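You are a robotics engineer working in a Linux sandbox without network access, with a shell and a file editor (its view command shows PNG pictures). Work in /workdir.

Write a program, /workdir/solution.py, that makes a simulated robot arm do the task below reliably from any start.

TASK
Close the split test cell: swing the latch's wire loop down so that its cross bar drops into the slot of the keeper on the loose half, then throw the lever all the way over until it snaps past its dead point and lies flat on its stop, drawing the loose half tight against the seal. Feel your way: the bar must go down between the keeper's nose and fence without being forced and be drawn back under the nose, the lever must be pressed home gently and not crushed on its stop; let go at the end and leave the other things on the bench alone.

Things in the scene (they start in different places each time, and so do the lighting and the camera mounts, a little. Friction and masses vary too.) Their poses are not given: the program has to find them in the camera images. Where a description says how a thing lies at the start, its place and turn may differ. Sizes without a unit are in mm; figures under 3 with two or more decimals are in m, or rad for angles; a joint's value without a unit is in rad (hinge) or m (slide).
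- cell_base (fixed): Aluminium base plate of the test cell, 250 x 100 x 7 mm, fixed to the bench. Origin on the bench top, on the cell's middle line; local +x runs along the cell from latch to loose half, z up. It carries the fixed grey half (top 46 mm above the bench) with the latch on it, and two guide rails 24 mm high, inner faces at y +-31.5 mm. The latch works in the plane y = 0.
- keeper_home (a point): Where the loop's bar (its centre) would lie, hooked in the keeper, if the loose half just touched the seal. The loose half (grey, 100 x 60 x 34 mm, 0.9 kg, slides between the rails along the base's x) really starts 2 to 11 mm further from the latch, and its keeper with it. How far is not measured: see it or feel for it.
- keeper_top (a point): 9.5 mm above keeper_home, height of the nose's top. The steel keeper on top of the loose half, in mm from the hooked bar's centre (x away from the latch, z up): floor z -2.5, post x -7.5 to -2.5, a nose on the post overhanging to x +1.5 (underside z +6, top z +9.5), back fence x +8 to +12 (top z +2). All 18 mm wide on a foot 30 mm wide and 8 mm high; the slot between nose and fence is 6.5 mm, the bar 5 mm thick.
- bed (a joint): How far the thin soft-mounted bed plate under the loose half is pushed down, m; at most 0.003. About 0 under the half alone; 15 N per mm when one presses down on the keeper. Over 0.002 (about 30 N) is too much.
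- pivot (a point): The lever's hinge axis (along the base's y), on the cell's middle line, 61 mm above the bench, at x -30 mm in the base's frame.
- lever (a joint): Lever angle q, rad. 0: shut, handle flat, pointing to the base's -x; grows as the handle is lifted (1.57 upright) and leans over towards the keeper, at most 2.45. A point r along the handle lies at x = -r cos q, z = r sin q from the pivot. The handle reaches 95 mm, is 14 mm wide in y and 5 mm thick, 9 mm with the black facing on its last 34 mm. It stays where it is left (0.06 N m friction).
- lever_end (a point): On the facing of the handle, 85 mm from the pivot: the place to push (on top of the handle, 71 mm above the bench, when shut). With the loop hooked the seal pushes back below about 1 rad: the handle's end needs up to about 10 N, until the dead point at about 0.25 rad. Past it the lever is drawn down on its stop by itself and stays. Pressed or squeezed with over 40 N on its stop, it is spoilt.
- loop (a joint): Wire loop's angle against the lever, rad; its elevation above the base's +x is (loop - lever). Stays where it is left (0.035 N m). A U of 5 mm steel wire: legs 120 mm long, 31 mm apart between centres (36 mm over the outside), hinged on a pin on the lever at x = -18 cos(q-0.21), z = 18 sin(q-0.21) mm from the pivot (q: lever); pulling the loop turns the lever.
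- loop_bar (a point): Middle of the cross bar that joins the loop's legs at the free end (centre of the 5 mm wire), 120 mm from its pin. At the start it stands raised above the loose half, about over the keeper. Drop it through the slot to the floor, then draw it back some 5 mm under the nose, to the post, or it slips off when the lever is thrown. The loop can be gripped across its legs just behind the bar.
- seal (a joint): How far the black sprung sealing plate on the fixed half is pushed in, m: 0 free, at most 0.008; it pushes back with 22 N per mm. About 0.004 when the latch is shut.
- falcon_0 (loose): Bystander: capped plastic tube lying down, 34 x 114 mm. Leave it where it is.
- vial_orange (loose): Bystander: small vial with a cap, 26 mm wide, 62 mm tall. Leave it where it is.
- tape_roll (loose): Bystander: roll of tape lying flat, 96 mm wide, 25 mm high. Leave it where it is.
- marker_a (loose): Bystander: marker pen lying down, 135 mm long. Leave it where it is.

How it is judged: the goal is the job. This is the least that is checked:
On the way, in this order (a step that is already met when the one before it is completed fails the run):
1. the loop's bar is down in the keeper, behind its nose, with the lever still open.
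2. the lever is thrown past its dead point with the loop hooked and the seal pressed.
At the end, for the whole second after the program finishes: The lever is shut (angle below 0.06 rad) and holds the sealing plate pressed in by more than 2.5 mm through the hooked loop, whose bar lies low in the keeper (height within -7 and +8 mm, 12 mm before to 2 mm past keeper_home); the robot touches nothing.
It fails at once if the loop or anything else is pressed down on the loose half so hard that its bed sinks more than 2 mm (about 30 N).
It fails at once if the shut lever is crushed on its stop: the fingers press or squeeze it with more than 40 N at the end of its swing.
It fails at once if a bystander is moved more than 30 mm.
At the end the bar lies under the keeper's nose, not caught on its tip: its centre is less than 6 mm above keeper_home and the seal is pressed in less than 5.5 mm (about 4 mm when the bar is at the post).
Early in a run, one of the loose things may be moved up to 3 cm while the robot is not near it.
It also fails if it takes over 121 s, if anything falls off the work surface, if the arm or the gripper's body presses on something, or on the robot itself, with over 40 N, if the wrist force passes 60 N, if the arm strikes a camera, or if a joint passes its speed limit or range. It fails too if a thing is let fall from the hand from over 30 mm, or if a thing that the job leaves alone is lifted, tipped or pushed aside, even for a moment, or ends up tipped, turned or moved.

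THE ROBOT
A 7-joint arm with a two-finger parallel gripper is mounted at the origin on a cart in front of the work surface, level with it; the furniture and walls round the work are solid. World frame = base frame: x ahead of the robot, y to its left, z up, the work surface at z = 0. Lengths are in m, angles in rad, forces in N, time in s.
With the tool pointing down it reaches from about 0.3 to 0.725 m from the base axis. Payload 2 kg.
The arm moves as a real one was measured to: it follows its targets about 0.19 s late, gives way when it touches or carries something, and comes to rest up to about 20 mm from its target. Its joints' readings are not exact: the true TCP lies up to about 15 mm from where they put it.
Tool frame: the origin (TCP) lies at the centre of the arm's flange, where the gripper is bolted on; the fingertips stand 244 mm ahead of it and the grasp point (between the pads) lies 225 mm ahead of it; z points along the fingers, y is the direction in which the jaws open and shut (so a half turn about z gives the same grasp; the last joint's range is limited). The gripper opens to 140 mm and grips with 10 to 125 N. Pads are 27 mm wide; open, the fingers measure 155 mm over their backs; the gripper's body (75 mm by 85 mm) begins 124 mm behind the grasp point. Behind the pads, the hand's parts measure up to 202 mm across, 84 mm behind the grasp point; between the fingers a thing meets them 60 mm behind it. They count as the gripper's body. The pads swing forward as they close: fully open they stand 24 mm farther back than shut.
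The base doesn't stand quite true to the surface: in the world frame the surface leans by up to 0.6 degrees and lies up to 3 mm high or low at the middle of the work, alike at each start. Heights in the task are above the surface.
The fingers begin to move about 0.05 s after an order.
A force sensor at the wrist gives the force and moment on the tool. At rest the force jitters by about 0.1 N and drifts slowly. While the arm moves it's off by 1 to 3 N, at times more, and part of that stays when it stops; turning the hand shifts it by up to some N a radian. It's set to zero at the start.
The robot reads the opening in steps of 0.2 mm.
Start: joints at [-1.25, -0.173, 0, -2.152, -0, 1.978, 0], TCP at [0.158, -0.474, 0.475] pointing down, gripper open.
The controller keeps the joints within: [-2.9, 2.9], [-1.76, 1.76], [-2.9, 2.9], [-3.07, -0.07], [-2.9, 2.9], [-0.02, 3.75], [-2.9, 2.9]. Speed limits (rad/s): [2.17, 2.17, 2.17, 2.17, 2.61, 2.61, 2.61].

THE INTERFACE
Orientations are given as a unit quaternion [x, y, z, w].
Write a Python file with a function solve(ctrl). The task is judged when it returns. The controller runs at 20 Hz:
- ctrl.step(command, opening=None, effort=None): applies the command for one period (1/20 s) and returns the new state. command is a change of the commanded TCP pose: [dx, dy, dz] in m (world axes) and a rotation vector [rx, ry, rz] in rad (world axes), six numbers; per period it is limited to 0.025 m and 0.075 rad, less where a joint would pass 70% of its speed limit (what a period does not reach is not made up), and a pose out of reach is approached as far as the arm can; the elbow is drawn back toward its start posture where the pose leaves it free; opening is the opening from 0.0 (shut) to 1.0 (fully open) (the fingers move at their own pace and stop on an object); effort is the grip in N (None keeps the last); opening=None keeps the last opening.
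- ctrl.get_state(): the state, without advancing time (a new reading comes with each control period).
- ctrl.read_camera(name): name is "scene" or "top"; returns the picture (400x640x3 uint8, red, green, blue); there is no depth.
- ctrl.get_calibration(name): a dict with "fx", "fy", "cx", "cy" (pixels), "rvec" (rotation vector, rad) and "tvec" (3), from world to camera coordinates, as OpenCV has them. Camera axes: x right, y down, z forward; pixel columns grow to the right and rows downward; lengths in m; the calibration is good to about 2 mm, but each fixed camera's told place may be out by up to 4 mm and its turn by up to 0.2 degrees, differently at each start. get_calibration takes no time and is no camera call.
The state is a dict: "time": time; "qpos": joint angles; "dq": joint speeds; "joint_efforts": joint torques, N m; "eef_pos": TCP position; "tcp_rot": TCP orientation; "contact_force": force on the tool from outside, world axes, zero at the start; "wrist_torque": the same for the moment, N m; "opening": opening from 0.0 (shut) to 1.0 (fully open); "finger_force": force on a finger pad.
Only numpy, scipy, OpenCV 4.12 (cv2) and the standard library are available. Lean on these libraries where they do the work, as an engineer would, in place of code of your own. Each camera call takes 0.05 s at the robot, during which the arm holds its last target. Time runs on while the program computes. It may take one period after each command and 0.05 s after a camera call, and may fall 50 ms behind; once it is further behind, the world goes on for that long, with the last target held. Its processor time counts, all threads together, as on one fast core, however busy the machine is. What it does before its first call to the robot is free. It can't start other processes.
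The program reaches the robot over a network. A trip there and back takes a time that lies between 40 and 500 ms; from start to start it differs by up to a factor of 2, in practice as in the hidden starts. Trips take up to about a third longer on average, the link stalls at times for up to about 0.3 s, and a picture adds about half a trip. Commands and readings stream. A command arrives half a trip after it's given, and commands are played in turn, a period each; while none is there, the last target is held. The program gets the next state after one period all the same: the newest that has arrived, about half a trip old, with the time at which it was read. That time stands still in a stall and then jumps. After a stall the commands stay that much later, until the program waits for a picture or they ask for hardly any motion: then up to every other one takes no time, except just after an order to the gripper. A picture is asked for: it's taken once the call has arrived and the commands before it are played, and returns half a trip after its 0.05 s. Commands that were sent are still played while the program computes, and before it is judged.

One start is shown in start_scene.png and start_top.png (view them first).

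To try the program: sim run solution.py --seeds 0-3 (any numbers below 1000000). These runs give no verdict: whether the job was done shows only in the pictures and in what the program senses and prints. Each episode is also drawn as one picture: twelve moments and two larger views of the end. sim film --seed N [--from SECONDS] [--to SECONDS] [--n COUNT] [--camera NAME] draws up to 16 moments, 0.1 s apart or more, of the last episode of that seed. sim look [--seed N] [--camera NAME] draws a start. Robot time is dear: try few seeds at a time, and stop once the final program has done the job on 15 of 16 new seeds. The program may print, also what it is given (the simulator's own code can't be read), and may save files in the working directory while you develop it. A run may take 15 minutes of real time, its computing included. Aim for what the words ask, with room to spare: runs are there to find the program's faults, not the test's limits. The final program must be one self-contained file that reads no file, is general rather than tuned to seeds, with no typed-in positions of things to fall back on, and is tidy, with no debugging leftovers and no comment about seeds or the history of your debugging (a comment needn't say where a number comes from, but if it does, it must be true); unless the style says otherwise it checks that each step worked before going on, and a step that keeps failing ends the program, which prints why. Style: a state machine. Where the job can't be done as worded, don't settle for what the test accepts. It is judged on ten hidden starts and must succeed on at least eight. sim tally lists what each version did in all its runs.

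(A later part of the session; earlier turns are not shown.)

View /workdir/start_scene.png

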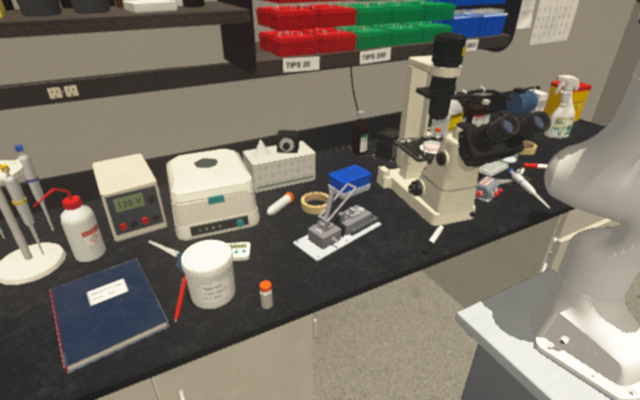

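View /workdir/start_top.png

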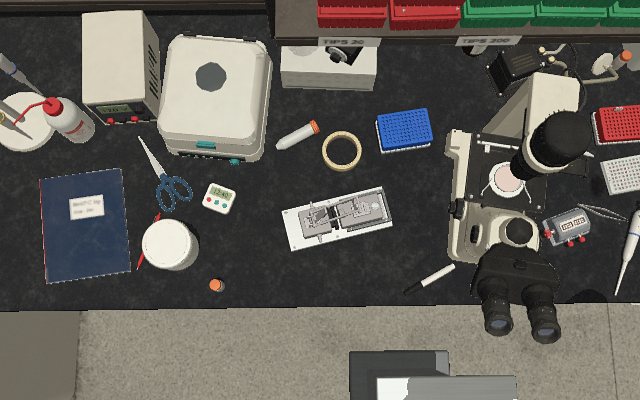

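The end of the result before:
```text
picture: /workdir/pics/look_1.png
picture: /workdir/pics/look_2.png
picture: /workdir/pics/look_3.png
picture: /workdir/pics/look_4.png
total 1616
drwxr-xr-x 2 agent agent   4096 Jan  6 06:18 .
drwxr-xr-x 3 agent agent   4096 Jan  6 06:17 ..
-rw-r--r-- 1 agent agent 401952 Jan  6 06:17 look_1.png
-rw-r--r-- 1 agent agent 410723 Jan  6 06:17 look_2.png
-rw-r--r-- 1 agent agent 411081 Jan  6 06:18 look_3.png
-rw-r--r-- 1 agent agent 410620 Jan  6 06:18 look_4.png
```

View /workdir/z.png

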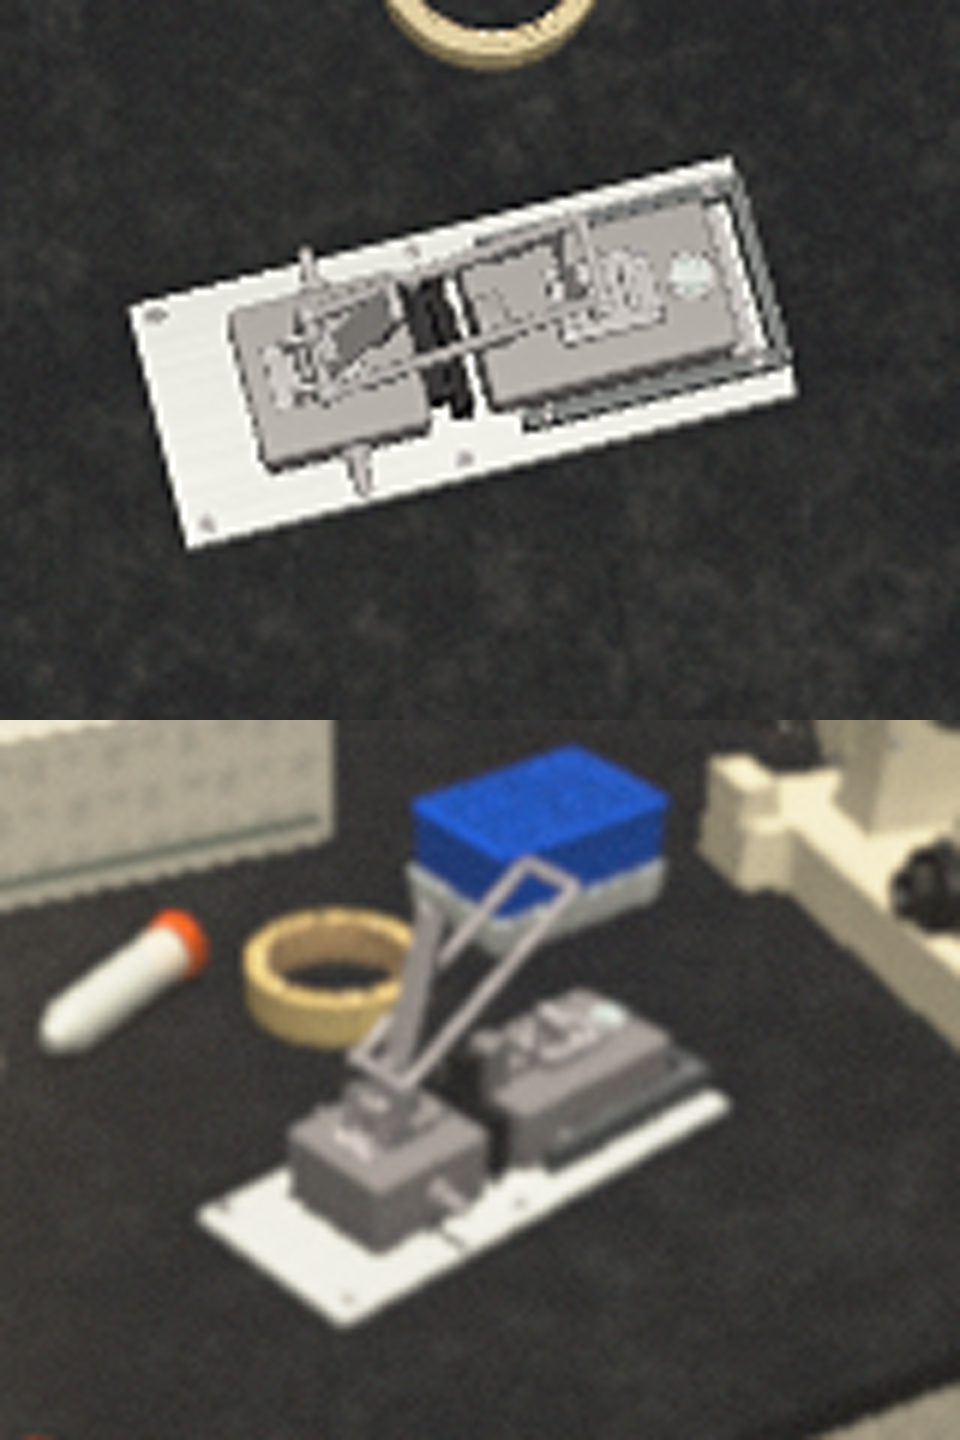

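```bash
cd /workdir; mkdir -p data; cat > grab.py <<'E'
import numpy as np, pickle, time, os
def solve(ctrl):
    d={}
    for n in ("top","scene"):
        d[n]=[ctrl.read_camera(n) for _ in range(3)]; d[n+'_cal']=ctrl.get_calibration(n)
        print(n,d[n+'_cal'],ctrl.get_state()['time'])
    d['s']=ctrl.get_state(); print(d['s'])
    k=len(os.listdir('/workdir/data'))
    pickle.dump(d,open('/workdir/data/g_%d.pkl'%(time.time()*1000),'wb'))
E
time sim run grab.py --seeds 0-7; ls data pics
```

```text
seed 0: ran (4.72 s)
  peaks (forces smoothed over 0.04 s; joint_speed as a share of its limit): {'wrist_N': 0.06, 'joint_speed': 0.0}
  printed:
    top {'fx': 602.9717510185101, 'fy': 602.9717510185101, 'cx': 322.5157552650072, 'cy': 201.60615893993537, 'rvec': array([ 2.1191845 , -2.1113277 ,  0.20777687]), 'tvec': array([0.30540025, 0.5698292 , 1.32343964])} 1.5333
    scene {'fx': 393.5000927019429, 'fy': 393.5000927019429, 'cx': 313.70655478316604, 'cy': 195.03782209678502, 'rvec': array([ 1.18338401, -2.03960123,  1.12138452]), 'tvec': array([0.4975623 , 0.25778267, 0.81279963])} 3.2417
    {'time': 3.2417, 'qpos': array([-1.24999354e+00, -1.70606768e-01,  9.41298638e-06, -2.15261592e+00,
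           -8.37227347e-06,  1.97841332e+00, -3.29766786e-06]), 'dq': array([ 0.00330062,  0.0023441 ,  0.00180647,  0.0010786 , -0.00165864,
            0.00311876,  0.00370502]), 'joint_efforts': array([ -0.20688267, -26.15974167,  -0.4353253 ,  24.19651292,
             0.64186191,   2.62811482,  -0.03052722]), 'eef_pos': array([ 0.15774151, -0.47471007,  0.47326696]), 'tcp_rot': array([ 0.81096835, -0.58508726, -0.00146076, -0.00104818]), 'contact_force': array([-0.0037425 ,  0.03007064, -0.09713087]), 'wrist_torque': array([-0.00247384, -0.0060949 ,  0.00038197]), 'finger_force': 0.0, 'opening': 0.9999428571428571}
seed 1: ran (4.31 s)
  peaks (forces smoothed over 0.04 s; joint_speed as a share of its limit): {'wrist_N': 0.06, 'joint_speed': 0.0}
  printed:
    top {'fx': 602.9717510185101, 'fy': 602.9717510185101, 'cx': 322.5157552650072, 'cy': 201.60615893993537, 'rvec': array([ 2.11009815, -2.15103176,  0.18722045]), 'tvec': array([0.29780664, 0.53207214, 1.33564519])} 1.3583
    scene {'fx': 393.5000927019429, 'fy': 393.5000927019429, 'cx': 313.70655478316604, 'cy': 195.03782209678502, 'rvec': array([ 1.23196198, -2.00821587,  1.121898  ]), 'tvec': array([0.52814404, 0.28391536, 0.79899315])} 2.8583
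    {'time': 2.8583, 'qpos': array([-1.24999333e+00, -1.70598453e-01, -1.10913034e-05, -2.15261044e+00,
            8.91335492e-07,  1.97841958e+00, -7.69744543e-06]), 'dq': array([-0.00180383,  0.00038688, -0.00099363,  0.00255244, -0.00305808,
            0.00207246, -0.00079271]), 'joint_efforts': array([-2.45371311e-01, -2.61417732e+01, -4.38305770e-01,  2.42603062e+01,
            6.32439319e-01,  2.63260775e+00, -2.01722412e-02]), 'eef_pos': array([ 0.15773301, -0.4747159 ,  0.47326594]), 'tcp_rot': array([ 0.81096271, -0.58509508, -0.00145586, -0.00105206]), 'contact_force': array([-0.14112409,  0.1063049 , -0.2138346 ]), 'wrist_torque': array([0.00358495, 0.00019901, 0.00257351]), 'finger_force': 0.0, 'opening': 0.9999428571428571}
seed 2: ran (6.15 s)
  peaks (forces smoothed over 0.04 s; joint_speed as a share of its limit): {'wrist_N': 0.06, 'joint_speed': 0.0}
  printed:
    top {'fx': 602.9717510185101, 'fy': 602.9717510185101, 'cx': 322.5157552650072, 'cy': 201.60615893993537, 'rvec': array([ 2.08339811, -2.14661853,  0.19367963]), 'tvec': array([0.31148216, 0.54318578, 1.35129226])} 2.175
    scene {'fx': 393.5000927019429, 'fy': 393.5000927019429, 'cx': 313.70655478316604, 'cy': 195.03782209678502, 'rvec': array([ 1.23105103, -2.02200756,  1.12650292]), 'tvec': array([0.49210171, 0.27969309, 0.81714469])} 4.5917
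    {'time': 4.5917, 'qpos': array([-1.24999544e+00, -1.70605186e-01,  4.30755294e-06, -2.15260813e+00,
           -4.20087671e-06,  1.97842058e+00,  1.48314363e-05]), 'dq': array([-1.67326124e-03,  2.12473708e-03, -7.10174042e-04, -8.15622755e-05,
            4.35136578e-05, -2.37796707e-03,  1.98720587e-04]), 'joint_efforts': array([ -0.22445106, -26.16569871,  -0.43966955,  24.19797017,
             0.62209178,   2.68549413,  -0.05243644]), 'eef_pos': array([ 0.15773912, -0.47471344,  0.47327049]), 'tcp_rot': array([ 0.81096054, -0.5850981 , -0.00145393, -0.00104614]), 'contact_force': array([ 0.04573068, -0.14872008,  0.09360362]), 'wrist_torque': array([ 0.00072818,  0.00821185, -0.00353586]), 'finger_force': 0.0, 'opening': 0.9999428571428571}
seed 3: ran (6.07 s)
  peaks (forces smoothed over 0.04 s; joint_speed as a share of its limit): {'wrist_N': 0.06, 'joint_speed': 0.0}
  printed:
    top {'fx': 602.9717510185101, 'fy': 602.9717510185101, 'cx': 322.5157552650072, 'cy': 201.60615893993537, 'rvec': array([ 2.1073926 , -2.13580894,  0.18187772]), 'tvec': array([0.30410922, 0.54670941, 1.34994493])} 2.1417
    scene {'fx': 393.5000927019429, 'fy': 393.5000927019429, 'cx': 313.70655478316604, 'cy': 195.03782209678502, 'rvec': array([ 1.26601888, -1.99815325,  1.13485422]), 'tvec': array([0.50659431, 0.30328026, 0.80994351])} 4.5167
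    {'time': 4.5167, 'qpos': array([-1.25000457e+00, -1.70604303e-01,  2.05848887e-06, -2.15262276e+00,
            4.85375105e-06,  1.97840730e+00, -1.08255299e-05]), 'dq': array([-0.00205473,  0.00091518,  0.00281681,  0.00108502,  0.00132788,
            0.00268729,  0.00028823]), 'joint_efforts': array([ -0.24710218, -26.17527477,  -0.41867748,  24.23664985,
             0.66177917,   2.63339303,  -0.05560916]), 'eef_pos': array([ 0.15773297, -0.47471126,  0.47326197]), 'tcp_rot': array([ 0.81096366, -0.58509374, -0.00146305, -0.00105811]), 'contact_force': array([-0.20148336, -0.03835608, -0.26968231]), 'wrist_torque': array([ 0.00292771, -0.00107064,  0.00503479]), 'finger_force': 0.0, 'opening': 0.9999428571428571}
seed 4: ran (6.02 s)
  peaks (forces smoothed over 0.04 s; joint_speed as a share of its limit): {'wrist_N': 0.06, 'joint_speed': 0.0}
  printed:
    top {'fx': 602.9717510185101, 'fy': 602.9717510185101, 'cx': 322.5157552650072, 'cy': 201.60615893993537, 'rvec': array([ 2.08262073, -2.14907619,  0.21392935]), 'tvec': array([0.30217911, 0.56481581, 1.31852923])} 2.1167
    scene {'fx': 393.5000927019429, 'fy': 393.5000927019429, 'cx': 313.70655478316604, 'cy': 195.03782209678502, 'rvec': array([ 1.2335425 , -2.0364459 ,  1.12339737]), 'tvec': array([0.5129604 , 0.28441803, 0.82858452])} 4.475
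    {'time': 4.475, 'qpos': array([-1.25000037e+00, -1.70600825e-01,  2.54938780e-06, -2.15262249e+00,
            6.58680437e-06,  1.97841279e+00, -1.61214265e-06]), 'dq': array([-0.00314172, -0.00279255, -0.00057881,  0.00062369, -0.00035848,
            0.00018355,  0.00187217]), 'joint_efforts': array([ -0.24436995, -26.15133664,  -0.44319355,  24.17129553,
             0.62847101,   2.63776751,  -0.05085978]), 'eef_pos': array([ 0.15773566, -0.47471155,  0.47326083]), 'tcp_rot': array([ 0.81096213, -0.58509586, -0.00146169, -0.00105805]), 'contact_force': array([-0.0045953 ,  0.01233874,  0.20668113]), 'wrist_torque': array([ 0.0045803 ,  0.00023116, -0.00372691]), 'finger_force': 0.0, 'opening': 0.9999428571428571}
seed 5: ran (6.13 s)
  peaks (forces smoothed over 0.04 s; joint_speed as a share of its limit): {'wrist_N': 0.06, 'joint_speed': 0.0}
  printed:
    top {'fx': 602.9717510185101, 'fy': 602.9717510185101, 'cx': 322.5157552650072, 'cy': 201.60615893993537, 'rvec': array([ 2.09169202, -2.13130299,  0.21455156]), 'tvec': array([0.3023065 , 0.55503061, 1.34814983])} 2.1667
    scene {'fx': 393.5000927019429, 'fy': 393.5000927019429, 'cx': 313.70655478316604, 'cy': 195.03782209678502, 'rvec': array([ 1.20436791, -1.99025702,  1.14624983]), 'tvec': array([0.53186302, 0.29463454, 0.80115849])} 4.5833
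    {'time': 4.5833, 'qpos': array([-1.25000236e+00, -1.70599594e-01, -1.83370897e-05, -2.15261679e+00,
            1.95032195e-06,  1.97841920e+00,  2.59781105e-07]), 'dq': array([-0.00043815,  0.00358232,  0.00080178,  0.00089038, -0.0001035 ,
            0.00078013,  0.00393074]), 'joint_efforts': array([ -0.20175159, -26.1686602 ,  -0.44805782,  24.22245042,
             0.62554223,   2.61909075,  -0.06274827]), 'eef_pos': array([ 0.1577248 , -0.47471717,  0.47326348]), 'tcp_rot': array([ 0.81095553, -0.58510503, -0.00145747, -0.00105459]), 'contact_force': array([-0.10274871, -0.22001458, -0.18221803]), 'wrist_torque': array([-0.01156935,  0.00171592,  0.00055537]), 'finger_force': 0.0, 'opening': 0.9999428571428571}
seed 6: ran (6.02 s)
  peaks (forces smoothed over 0.04 s; joint_speed as a share of its limit): {'wrist_N': 0.06, 'joint_speed': 0.0}
  printed:
    top {'fx': 602.9717510185101, 'fy': 602.9717510185101, 'cx': 322.5157552650072, 'cy': 201.60615893993537, 'rvec': array([ 2.14108704, -2.09416741,  0.19174749]), 'tvec': array([0.27430856, 0.55305734, 1.35211865])} 2.1083
    scene {'fx': 393.5000927019429, 'fy': 393.5000927019429, 'cx': 313.70655478316604, 'cy': 195.03782209678502, 'rvec': array([ 1.19446642, -2.03269914,  1.1234407 ]), 'tvec': array([0.52995288, 0.28583071, 0.82138084])} 4.475
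    {'time': 4.475, 'qpos': array([-1.24999521e+00, -1.70601910e-01,  6.67752913e-06, -2.15261094e+00,
           -1.32449295e-05,  1.97841382e+00, -8.03262945e-06]), 'dq': array([-0.00406499,  0.00056481, -0.00091588, -0.00074507,  0.00010934,
           -0.00317939, -0.00164339]), 'joint_efforts': array([ -0.2329632 , -26.1323177 ,  -0.49618293,  24.19626265,
             0.61459164,   2.62665028,  -0.05527394]), 'eef_pos': array([ 0.1577396 , -0.47471245,  0.47326693]), 'tcp_rot': array([ 0.81096903, -0.58508632, -0.00146168, -0.00104639]), 'contact_force': array([0.16607346, 0.01257272, 0.03787226]), 'wrist_torque': array([0.01163764, 0.00637805, 0.00088803]), 'finger_force': 0.0, 'opening': 0.9999428571428571}
seed 7: ran (5.15 s)
  peaks (forces smoothed over 0.04 s; joint_speed as a share of its limit): {'wrist_N': 0.06, 'joint_speed': 0.0}
  printed:
    top {'fx': 602.9717510185101, 'fy': 602.9717510185101, 'cx': 322.5157552650072, 'cy': 201.60615893993537, 'rvec': array([ 2.12011762, -2.1518239 ,  0.21561912]), 'tvec': array([0.27905554, 0.5435357 , 1.33378338])} 1.725
    scene {'fx': 393.5000927019429, 'fy': 393.5000927019429, 'cx': 313.70655478316604, 'cy': 195.03782209678502, 'rvec': array([ 1.19712809, -1.98880214,  1.15305268]), 'tvec': array([0.5020444 , 0.29146449, 0.8058381 ])} 3.65
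    {'time': 3.65, 'qpos': array([-1.25000048e+00, -1.70621681e-01, -9.41534311e-06, -2.15261811e+00,
            4.57675894e-06,  1.97842702e+00, -5.48963718e-06]), 'dq': array([-0.00085366, -0.00132719,  0.00071311,  0.0030378 ,  0.00242409,
            0.00053505, -0.00029716]), 'joint_efforts': array([ -0.22759509, -26.15856949,  -0.44447622,  24.21054919,
             0.66646315,   2.64683097,  -0.02722974]), 'eef_pos': array([ 0.15772944, -0.474713  ,  0.47327459]), 'tcp_rot': array([ 0.81096005, -0.58509881, -0.00144562, -0.00104659]), 'contact_force': array([0.05950004, 0.14641313, 0.11635283]), 'wrist_torque': array([ 0.00616737, -0.00452709, -0.00576327]), 'finger_force': 0.0, 'opening': 0.9999428571428571}
8 run
data:
g_1799216322941.pkl
g_1799216323707.pkl
g_1799216326086.pkl
g_1799216327613.pkl
g_1799216347841.pkl
g_1799216348625.pkl
g_1799216351714.pkl
g_1799216352406.pkl

pics:
look_1.png
look_2.png
look_3.png
look_4.png

real	0m50.171s
user	0m0.058s
sys	0m0.016s
```

```bash
cd /workdir; cat > v.py <<'E'
import pickle,glob,cv2,numpy as np
rows=[]
for f in sorted(glob.glob('data/g_*')):
    d=pickle.load(open(f,'rb'))
    a=np.mean(d['top'],0).astype('u1')[140:300,240:440];b=np.mean(d['scene'],0).astype('u1')[140:300,240:440]
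    rows.append(np.hstack([cv2.resize(x[...,::-1],None,fx=2.4,fy=2.4,interpolation=cv2.INTER_CUBIC) for x in (a,b)]))
    for n in ('top','scene'):
        c=d[n+'_cal'];R=cv2.Rodrigues(c['rvec'])[0];print(n,-R.T@c['tvec'],np.std(np.array(d[n],float),0).mean())
cv2.imwrite('z.png',np.hstack([np.vstack(rows[:4]),np.vstack(rows[4:])]))
E
python3 v.py
```

View /workdir/z.png

```text
top [0.29790985 0.29110136 1.40792306] 0.9134810714581368
scene [-0.24783343  0.70484844  0.66309982] 1.2437885057635885
top [0.29563897 0.302531   1.41086488] 0.8991597404799341
scene [-0.26310543  0.68707337  0.65830775] 1.2130916711141717
top [0.29775289 0.28386288 1.42985664] 0.903641448963155
scene [-0.25833376  0.69630601  0.67308752] 1.263303960431793
top [0.28223657 0.28438838 1.43440875] 0.9241530973472245
scene [-0.26720576  0.68510437  0.66884291] 1.2294551602452772
top [0.29970803 0.28961224 1.4053997 ] 0.8900551683142215
scene [-0.25170279  0.70766834  0.68295352] 1.2306824251249913
top [0.27328692 0.28999917 1.43463267] 0.8964728972078915
scene [-0.25717291  0.71345693  0.66059368] 1.3307411405080876
top [0.29975982 0.3011045  1.40419418] 0.907263452984714
scene [-0.27648744  0.69210044  0.6564502 ] 1.2731591830275906
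top [0.28195535 0.27077928 1.43405795] 0.8156872321778915
scene [-0.24603608  0.71312114  0.68420773] 1.2258398929327117
```

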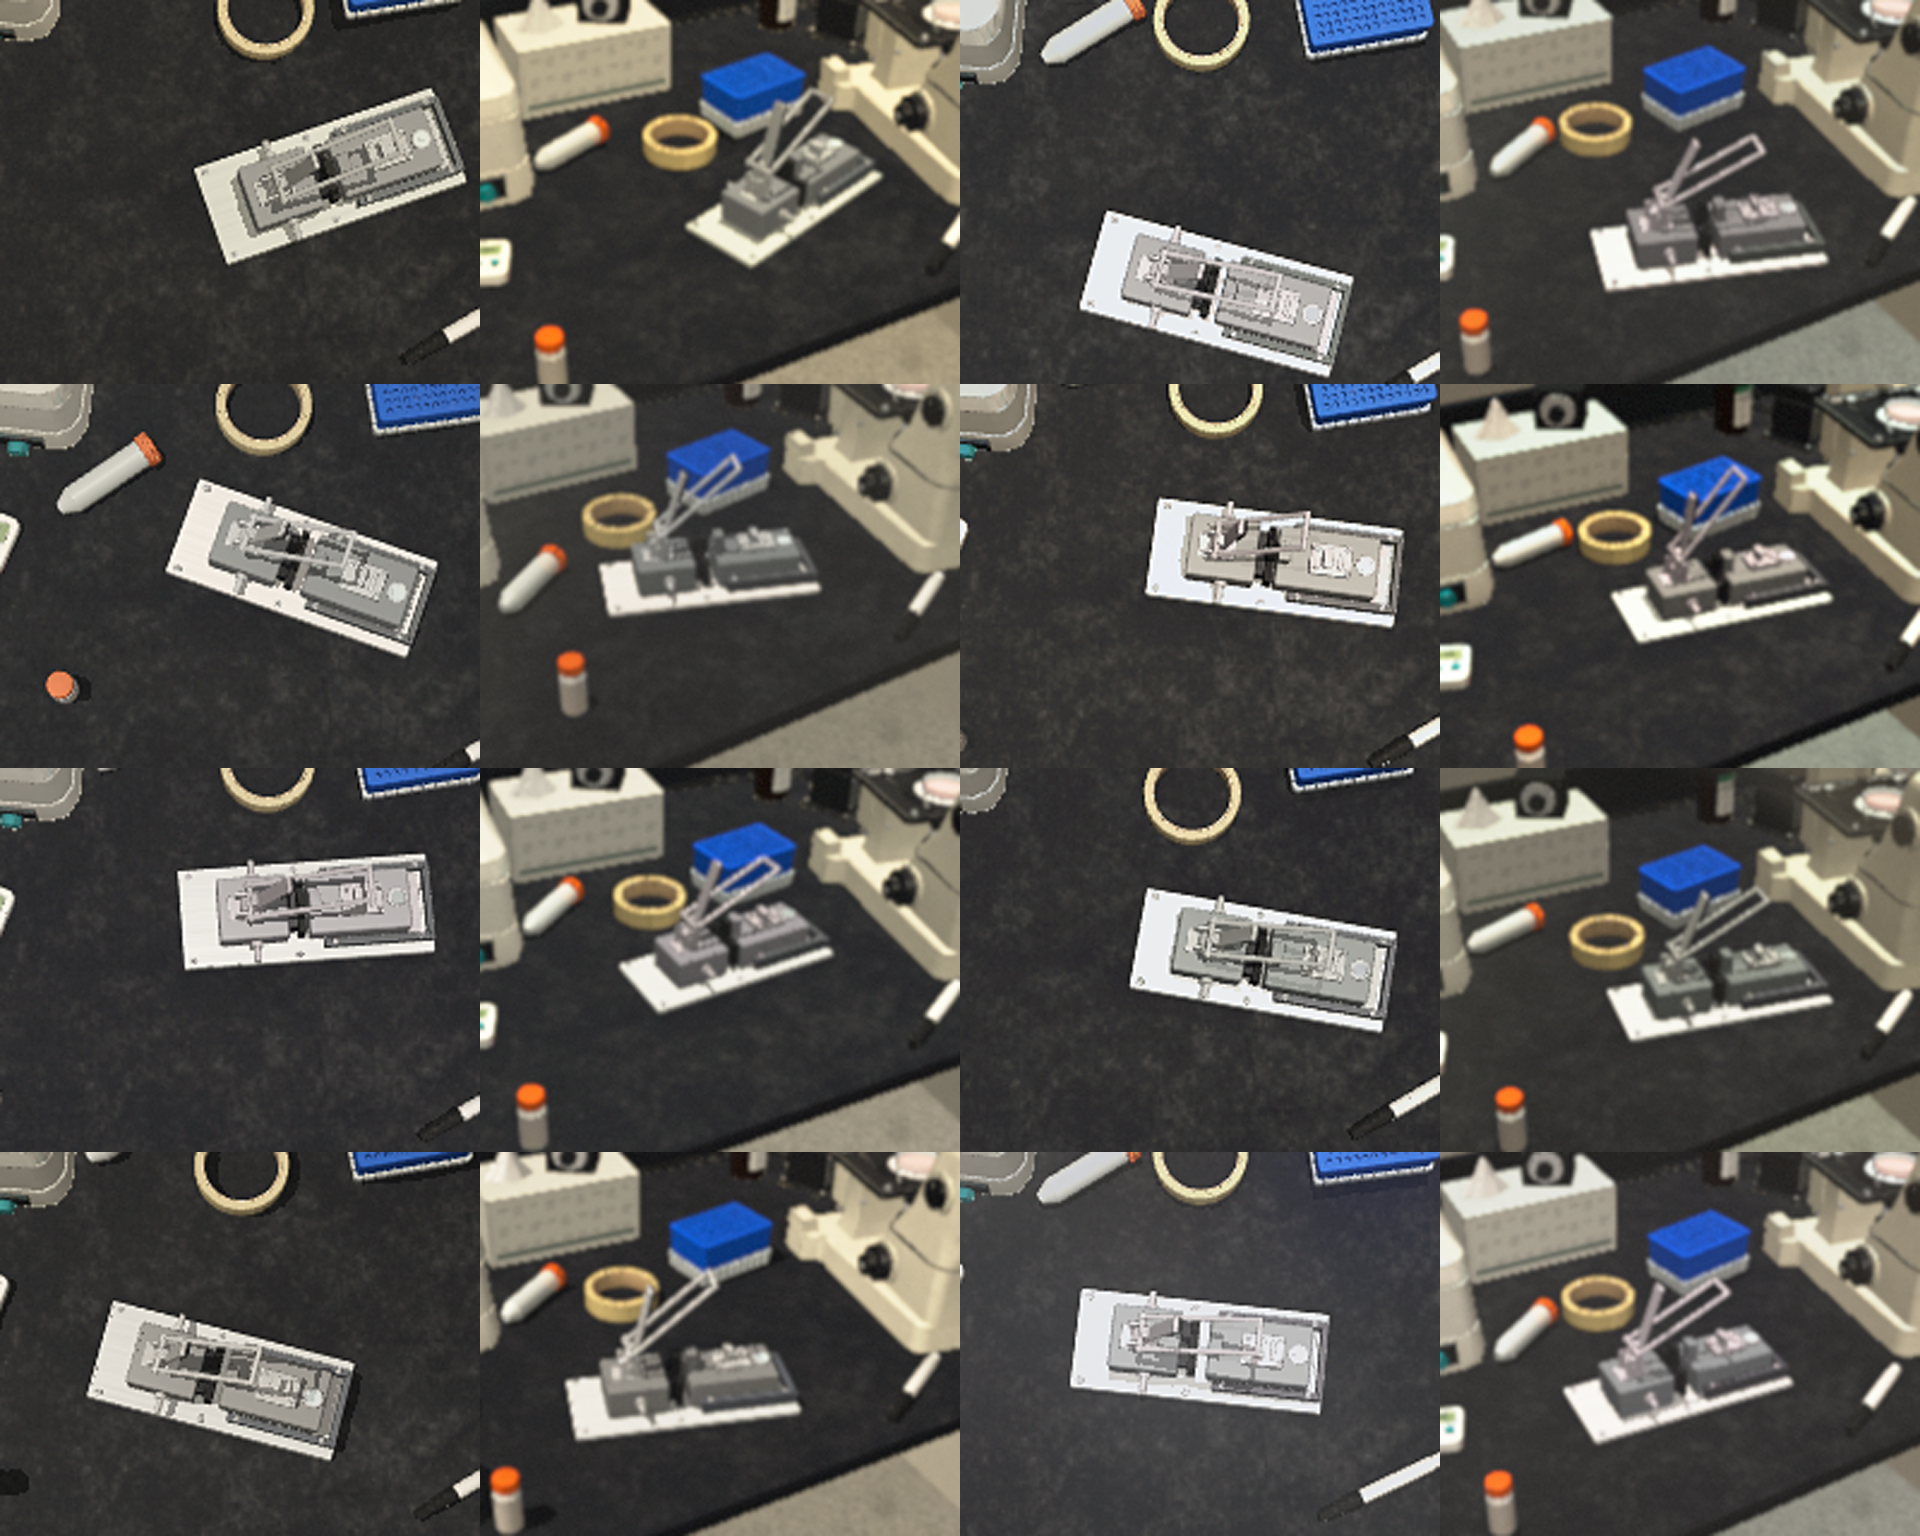

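```bash
cd /workdir; cat > vis0.py <<'E'
import pickle,glob,cv2,numpy as np
from scipy.optimize import least_squares
from scipy.ndimage import map_coordinates
class Cam:
    def __init__(s,c):
        s.R=cv2.Rodrigues(np.array(c['rvec']))[0];s.t=np.array(c['tvec']);s.f=np.array([c['fx'],c['fy']]);s.c=np.array([c['cx'],c['cy']]);s.C=-s.R.T@s.t
    def proj(s,P):
        p=P@s.R.T+s.t;return p[...,:2]/p[...,2:]*s.f+s.c
    def back(s,uv,z):
        d=np.c_[(uv-s.c)/s.f,np.ones(len(uv))]@s.R;return s.C+d*((z-s.C[2])/d[:,2:])
def W(p,L):
    c,s=np.cos(p[2]),np.sin(p[2]);L=np.asarray(L,float)
    return np.stack([p[0]+c*L[...,0]-s*L[...,1],p[1]+s*L[...,0]+c*L[...,1],L[...,2]],-1)
def samp(g,uv): return map_coordinates(g,[uv[...,1],uv[...,0]],order=1)
def plate(g,cam):
    m=(g>95).astype('u1');m=cv2.morphologyEx(m,cv2.MORPH_CLOSE,np.ones((3,3)))
    best=None
    for c in cv2.findContours(m,cv2.RETR_LIST,cv2.CHAIN_APPROX_NONE)[0]:
        if len(c)<100: continue
        P=cam.back(c[:,0].astype(float),.007)[:,:2]*1000
        (x,y),(w,h),a=cv2.minAreaRect(P.astype('f4'))
        if w<h:w,h,a=h,w,a+90
        e=abs(w-250)+abs(h-100)
        if best is None or e<best[0]:best=(e,x/1000,y/1000,np.radians(a),w,h)
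    p=np.array(best[1:4]); 
    if np.sin(p[2])>0:p[2]-=np.pi
    for it in range(3):
        out=[]
        s=np.linspace(-.007,.007,57)
        for pts,n in [([(x,.05) for x in np.linspace(-.118,.118,60)],(0,1)),([(x,-.05) for x in np.linspace(-.118,.118,60)],(0,-1)),([(-.125,y) for y in np.linspace(-.044,.044,25)],(-1,0)),([(.125,y) for y in (-.047,-.045,.045,.047)],(1,0))]:
            pts=np.array(pts);L=pts[:,None]+s[None,:,None]*np.array(n);L=np.dstack([L,np.full(L.shape[:2],.007)])
            v=samp(g,cam.proj(W(p,L)));gr=np.clip(-np.diff(v,axis=1),0,None)**2
            off=(gr*(s[1:]+s[:-1])/2).sum(1)/gr.sum(1)
            out.append((pts,off))
        a=np.polyfit(out[0][0][:,0],out[0][1],1);b=np.polyfit(out[1][0][:,0],out[1][1],1)
        dy=(a[1]-b[1])/2;da=(a[0]-b[0])/2;gw=(a[1]+b[1])/2;dx=-(np.median(out[2][1])-gw)
        p[:2]=W(p,[dx,dy,0])[:2];p[2]+=da
    print(np.round(best,3),p.round(4),'grow',round(gw*1e3,2),'ends',np.median(out[2][1]).round(4),np.median(out[3][1]).round(4), (a[0]-0).round(4),b[0].round(4))
    return p
if __name__=='__main__':
  R=[];S=[]
  for f in sorted(glob.glob('data/g_*')):
    d=pickle.load(open(f,'rb'));im=np.mean(d['top'],0).astype('f4');g=im.mean(2);cam=Cam(d['top_cal']);p=plate(g,cam)
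    X,Y=np.meshgrid(np.arange(-135,135,.3),np.arange(60,-60,-.3))
    uv=cam.proj(W(p,np.dstack([X,Y,X*0+46])/1000)).astype('f4')
    R.append(cv2.remap(im,uv[...,0],uv[...,1],cv2.INTER_CUBIC)[...,::-1].clip(0,255).astype('u1'))
    X,Z=np.meshgrid(np.arange(-135,135,.3),np.arange(180,0,-.45))
    uv=Cam(d['scene_cal']).proj(W(p,np.dstack([X,X*0,Z])/1000)).astype('f4')
    S.append(cv2.remap(np.mean(d['scene'],0).astype('f4'),uv[...,0],uv[...,1],cv2.INTER_CUBIC)[...,::-1].clip(0,255).astype('u1'))
  for r in R+S:
    for x in range(-120,130,20): cv2.line(r,(int((x+135)/.3),0),(int((x+135)/.3),20),(0,0,255));cv2.putText(r,str(x),(int((x+135)/.3),30),0,.4,(0,255,255))
  cv2.imwrite('z.png',np.hstack([np.vstack(R[:4]),np.vstack(R[4:])]))
  cv2.imwrite('z2.png',np.hstack([np.vstack(S[:4]),np.vstack(S[4:])]))
E
python3 vis0.py
```

View /workdir/z.png

View /workdir/z2.png

```text
[5.73400e+00 5.18000e-01 1.59000e-01 1.88400e+00 2.51515e+02 1.04218e+02] [ 0.5164  0.1589 -1.2584] grow -0.2 ends -0.0003 -0.0015 -0.0007 -0.0007
[6.4400e+00 5.4700e-01 2.0600e-01 1.2290e+00 2.4982e+02 1.0626e+02] [ 0.545   0.2061 -1.9134] grow 0.17 ends 0.0001 -0.0007 -0.0005 -0.0006
[8.36300e+00 5.66000e-01 1.90000e-01 1.62900e+00 2.51453e+02 1.06910e+02] [ 0.5635  0.1903 -1.5139] grow -0.02 ends -0.0001 -0.001 -0.0001 -0.0002
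[  5.579   0.483   0.276   1.283 249.868 105.447] [ 0.4812  0.2762 -1.8584] grow -0.04 ends -0.0 -0.0007 -0.0007 -0.0008
[4.18700e+00 4.42000e-01 2.33000e-01 1.27300e+00 2.49640e+02 1.03827e+02] [ 0.4407  0.2327 -1.8692] grow -0.18 ends -0.0002 -0.0012 -0.0008 -0.0008
[6.52900e+00 5.41000e-01 1.76000e-01 1.41900e+00 2.50165e+02 1.06364e+02] [ 0.5395  0.1759 -1.7243] grow 0.05 ends 0.0001 -0.0017 -0.001 -0.001
[6.94600e+00 5.13000e-01 1.68000e-01 1.37900e+00 2.50722e+02 1.06225e+02] [ 0.5111  0.1682 -1.763 ] grow -0.0 ends 0.0 -0.0007 -0.0015 -0.0015
[6.47800e+00 5.08000e-01 2.45000e-01 1.48200e+00 2.50933e+02 1.05545e+02] [ 0.5065  0.2452 -1.6583] grow 0.01 ends -0.0 -0.0003 -0.0011 -0.0011
```

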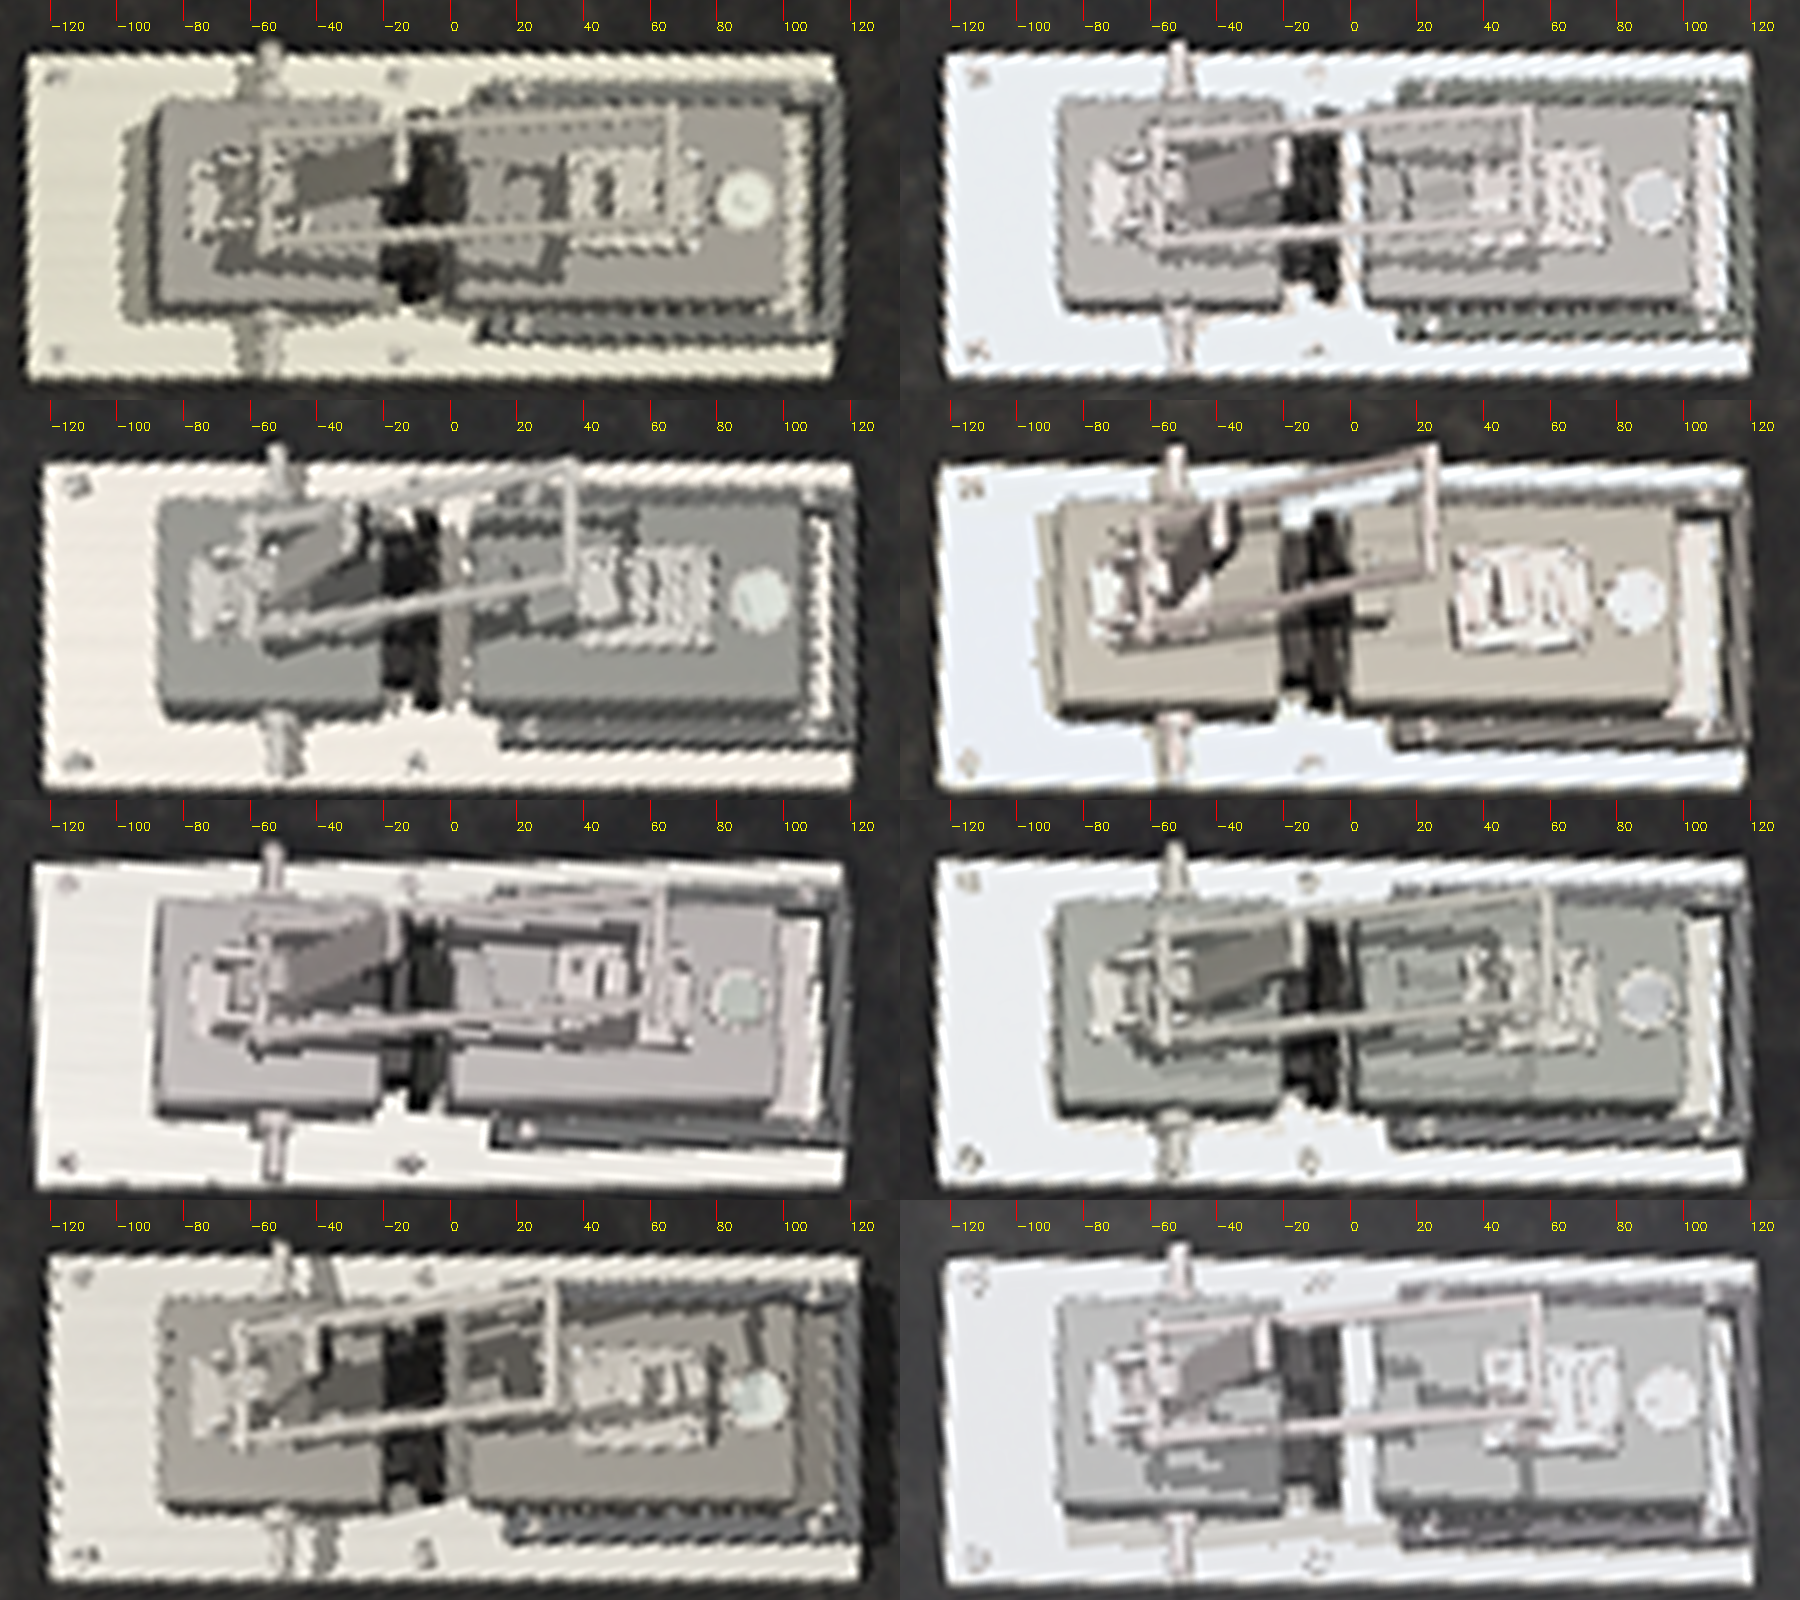

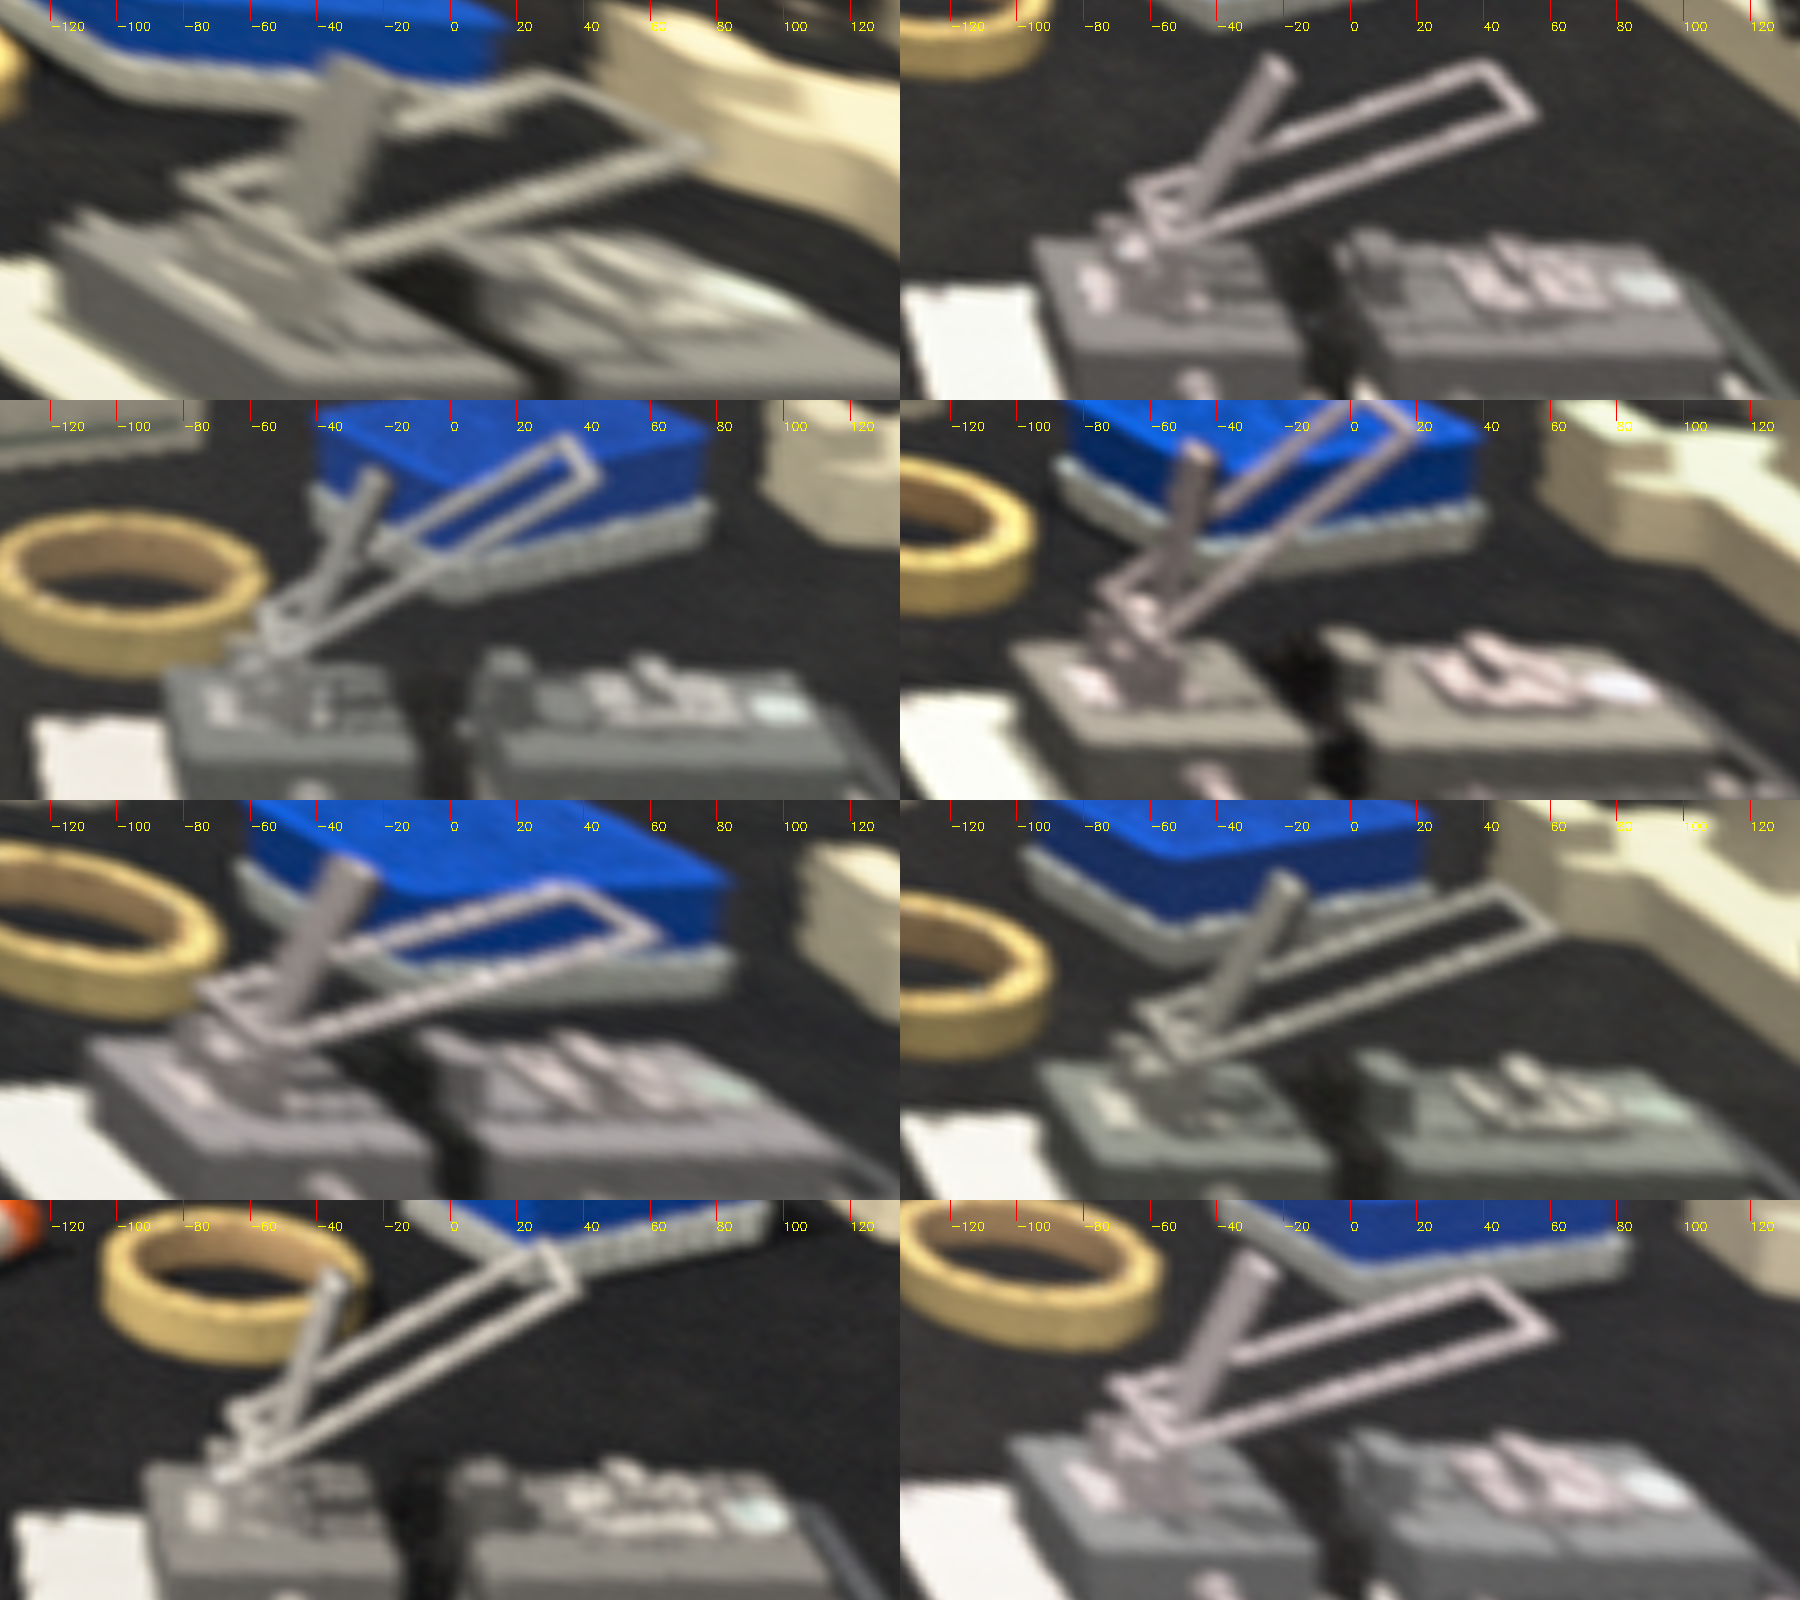

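```bash
cd /workdir; python3 -c "
import pickle,glob,cv2,numpy as np
d=pickle.load(open(sorted(glob.glob('data/g_*'))[0],'rb'))
cv2.imwrite('z.png',cv2.resize(np.vstack([d['top'][0],d['scene'][0]])[...,::-1],None,fx=2,fy=2))"
```

View /workdir/z.png

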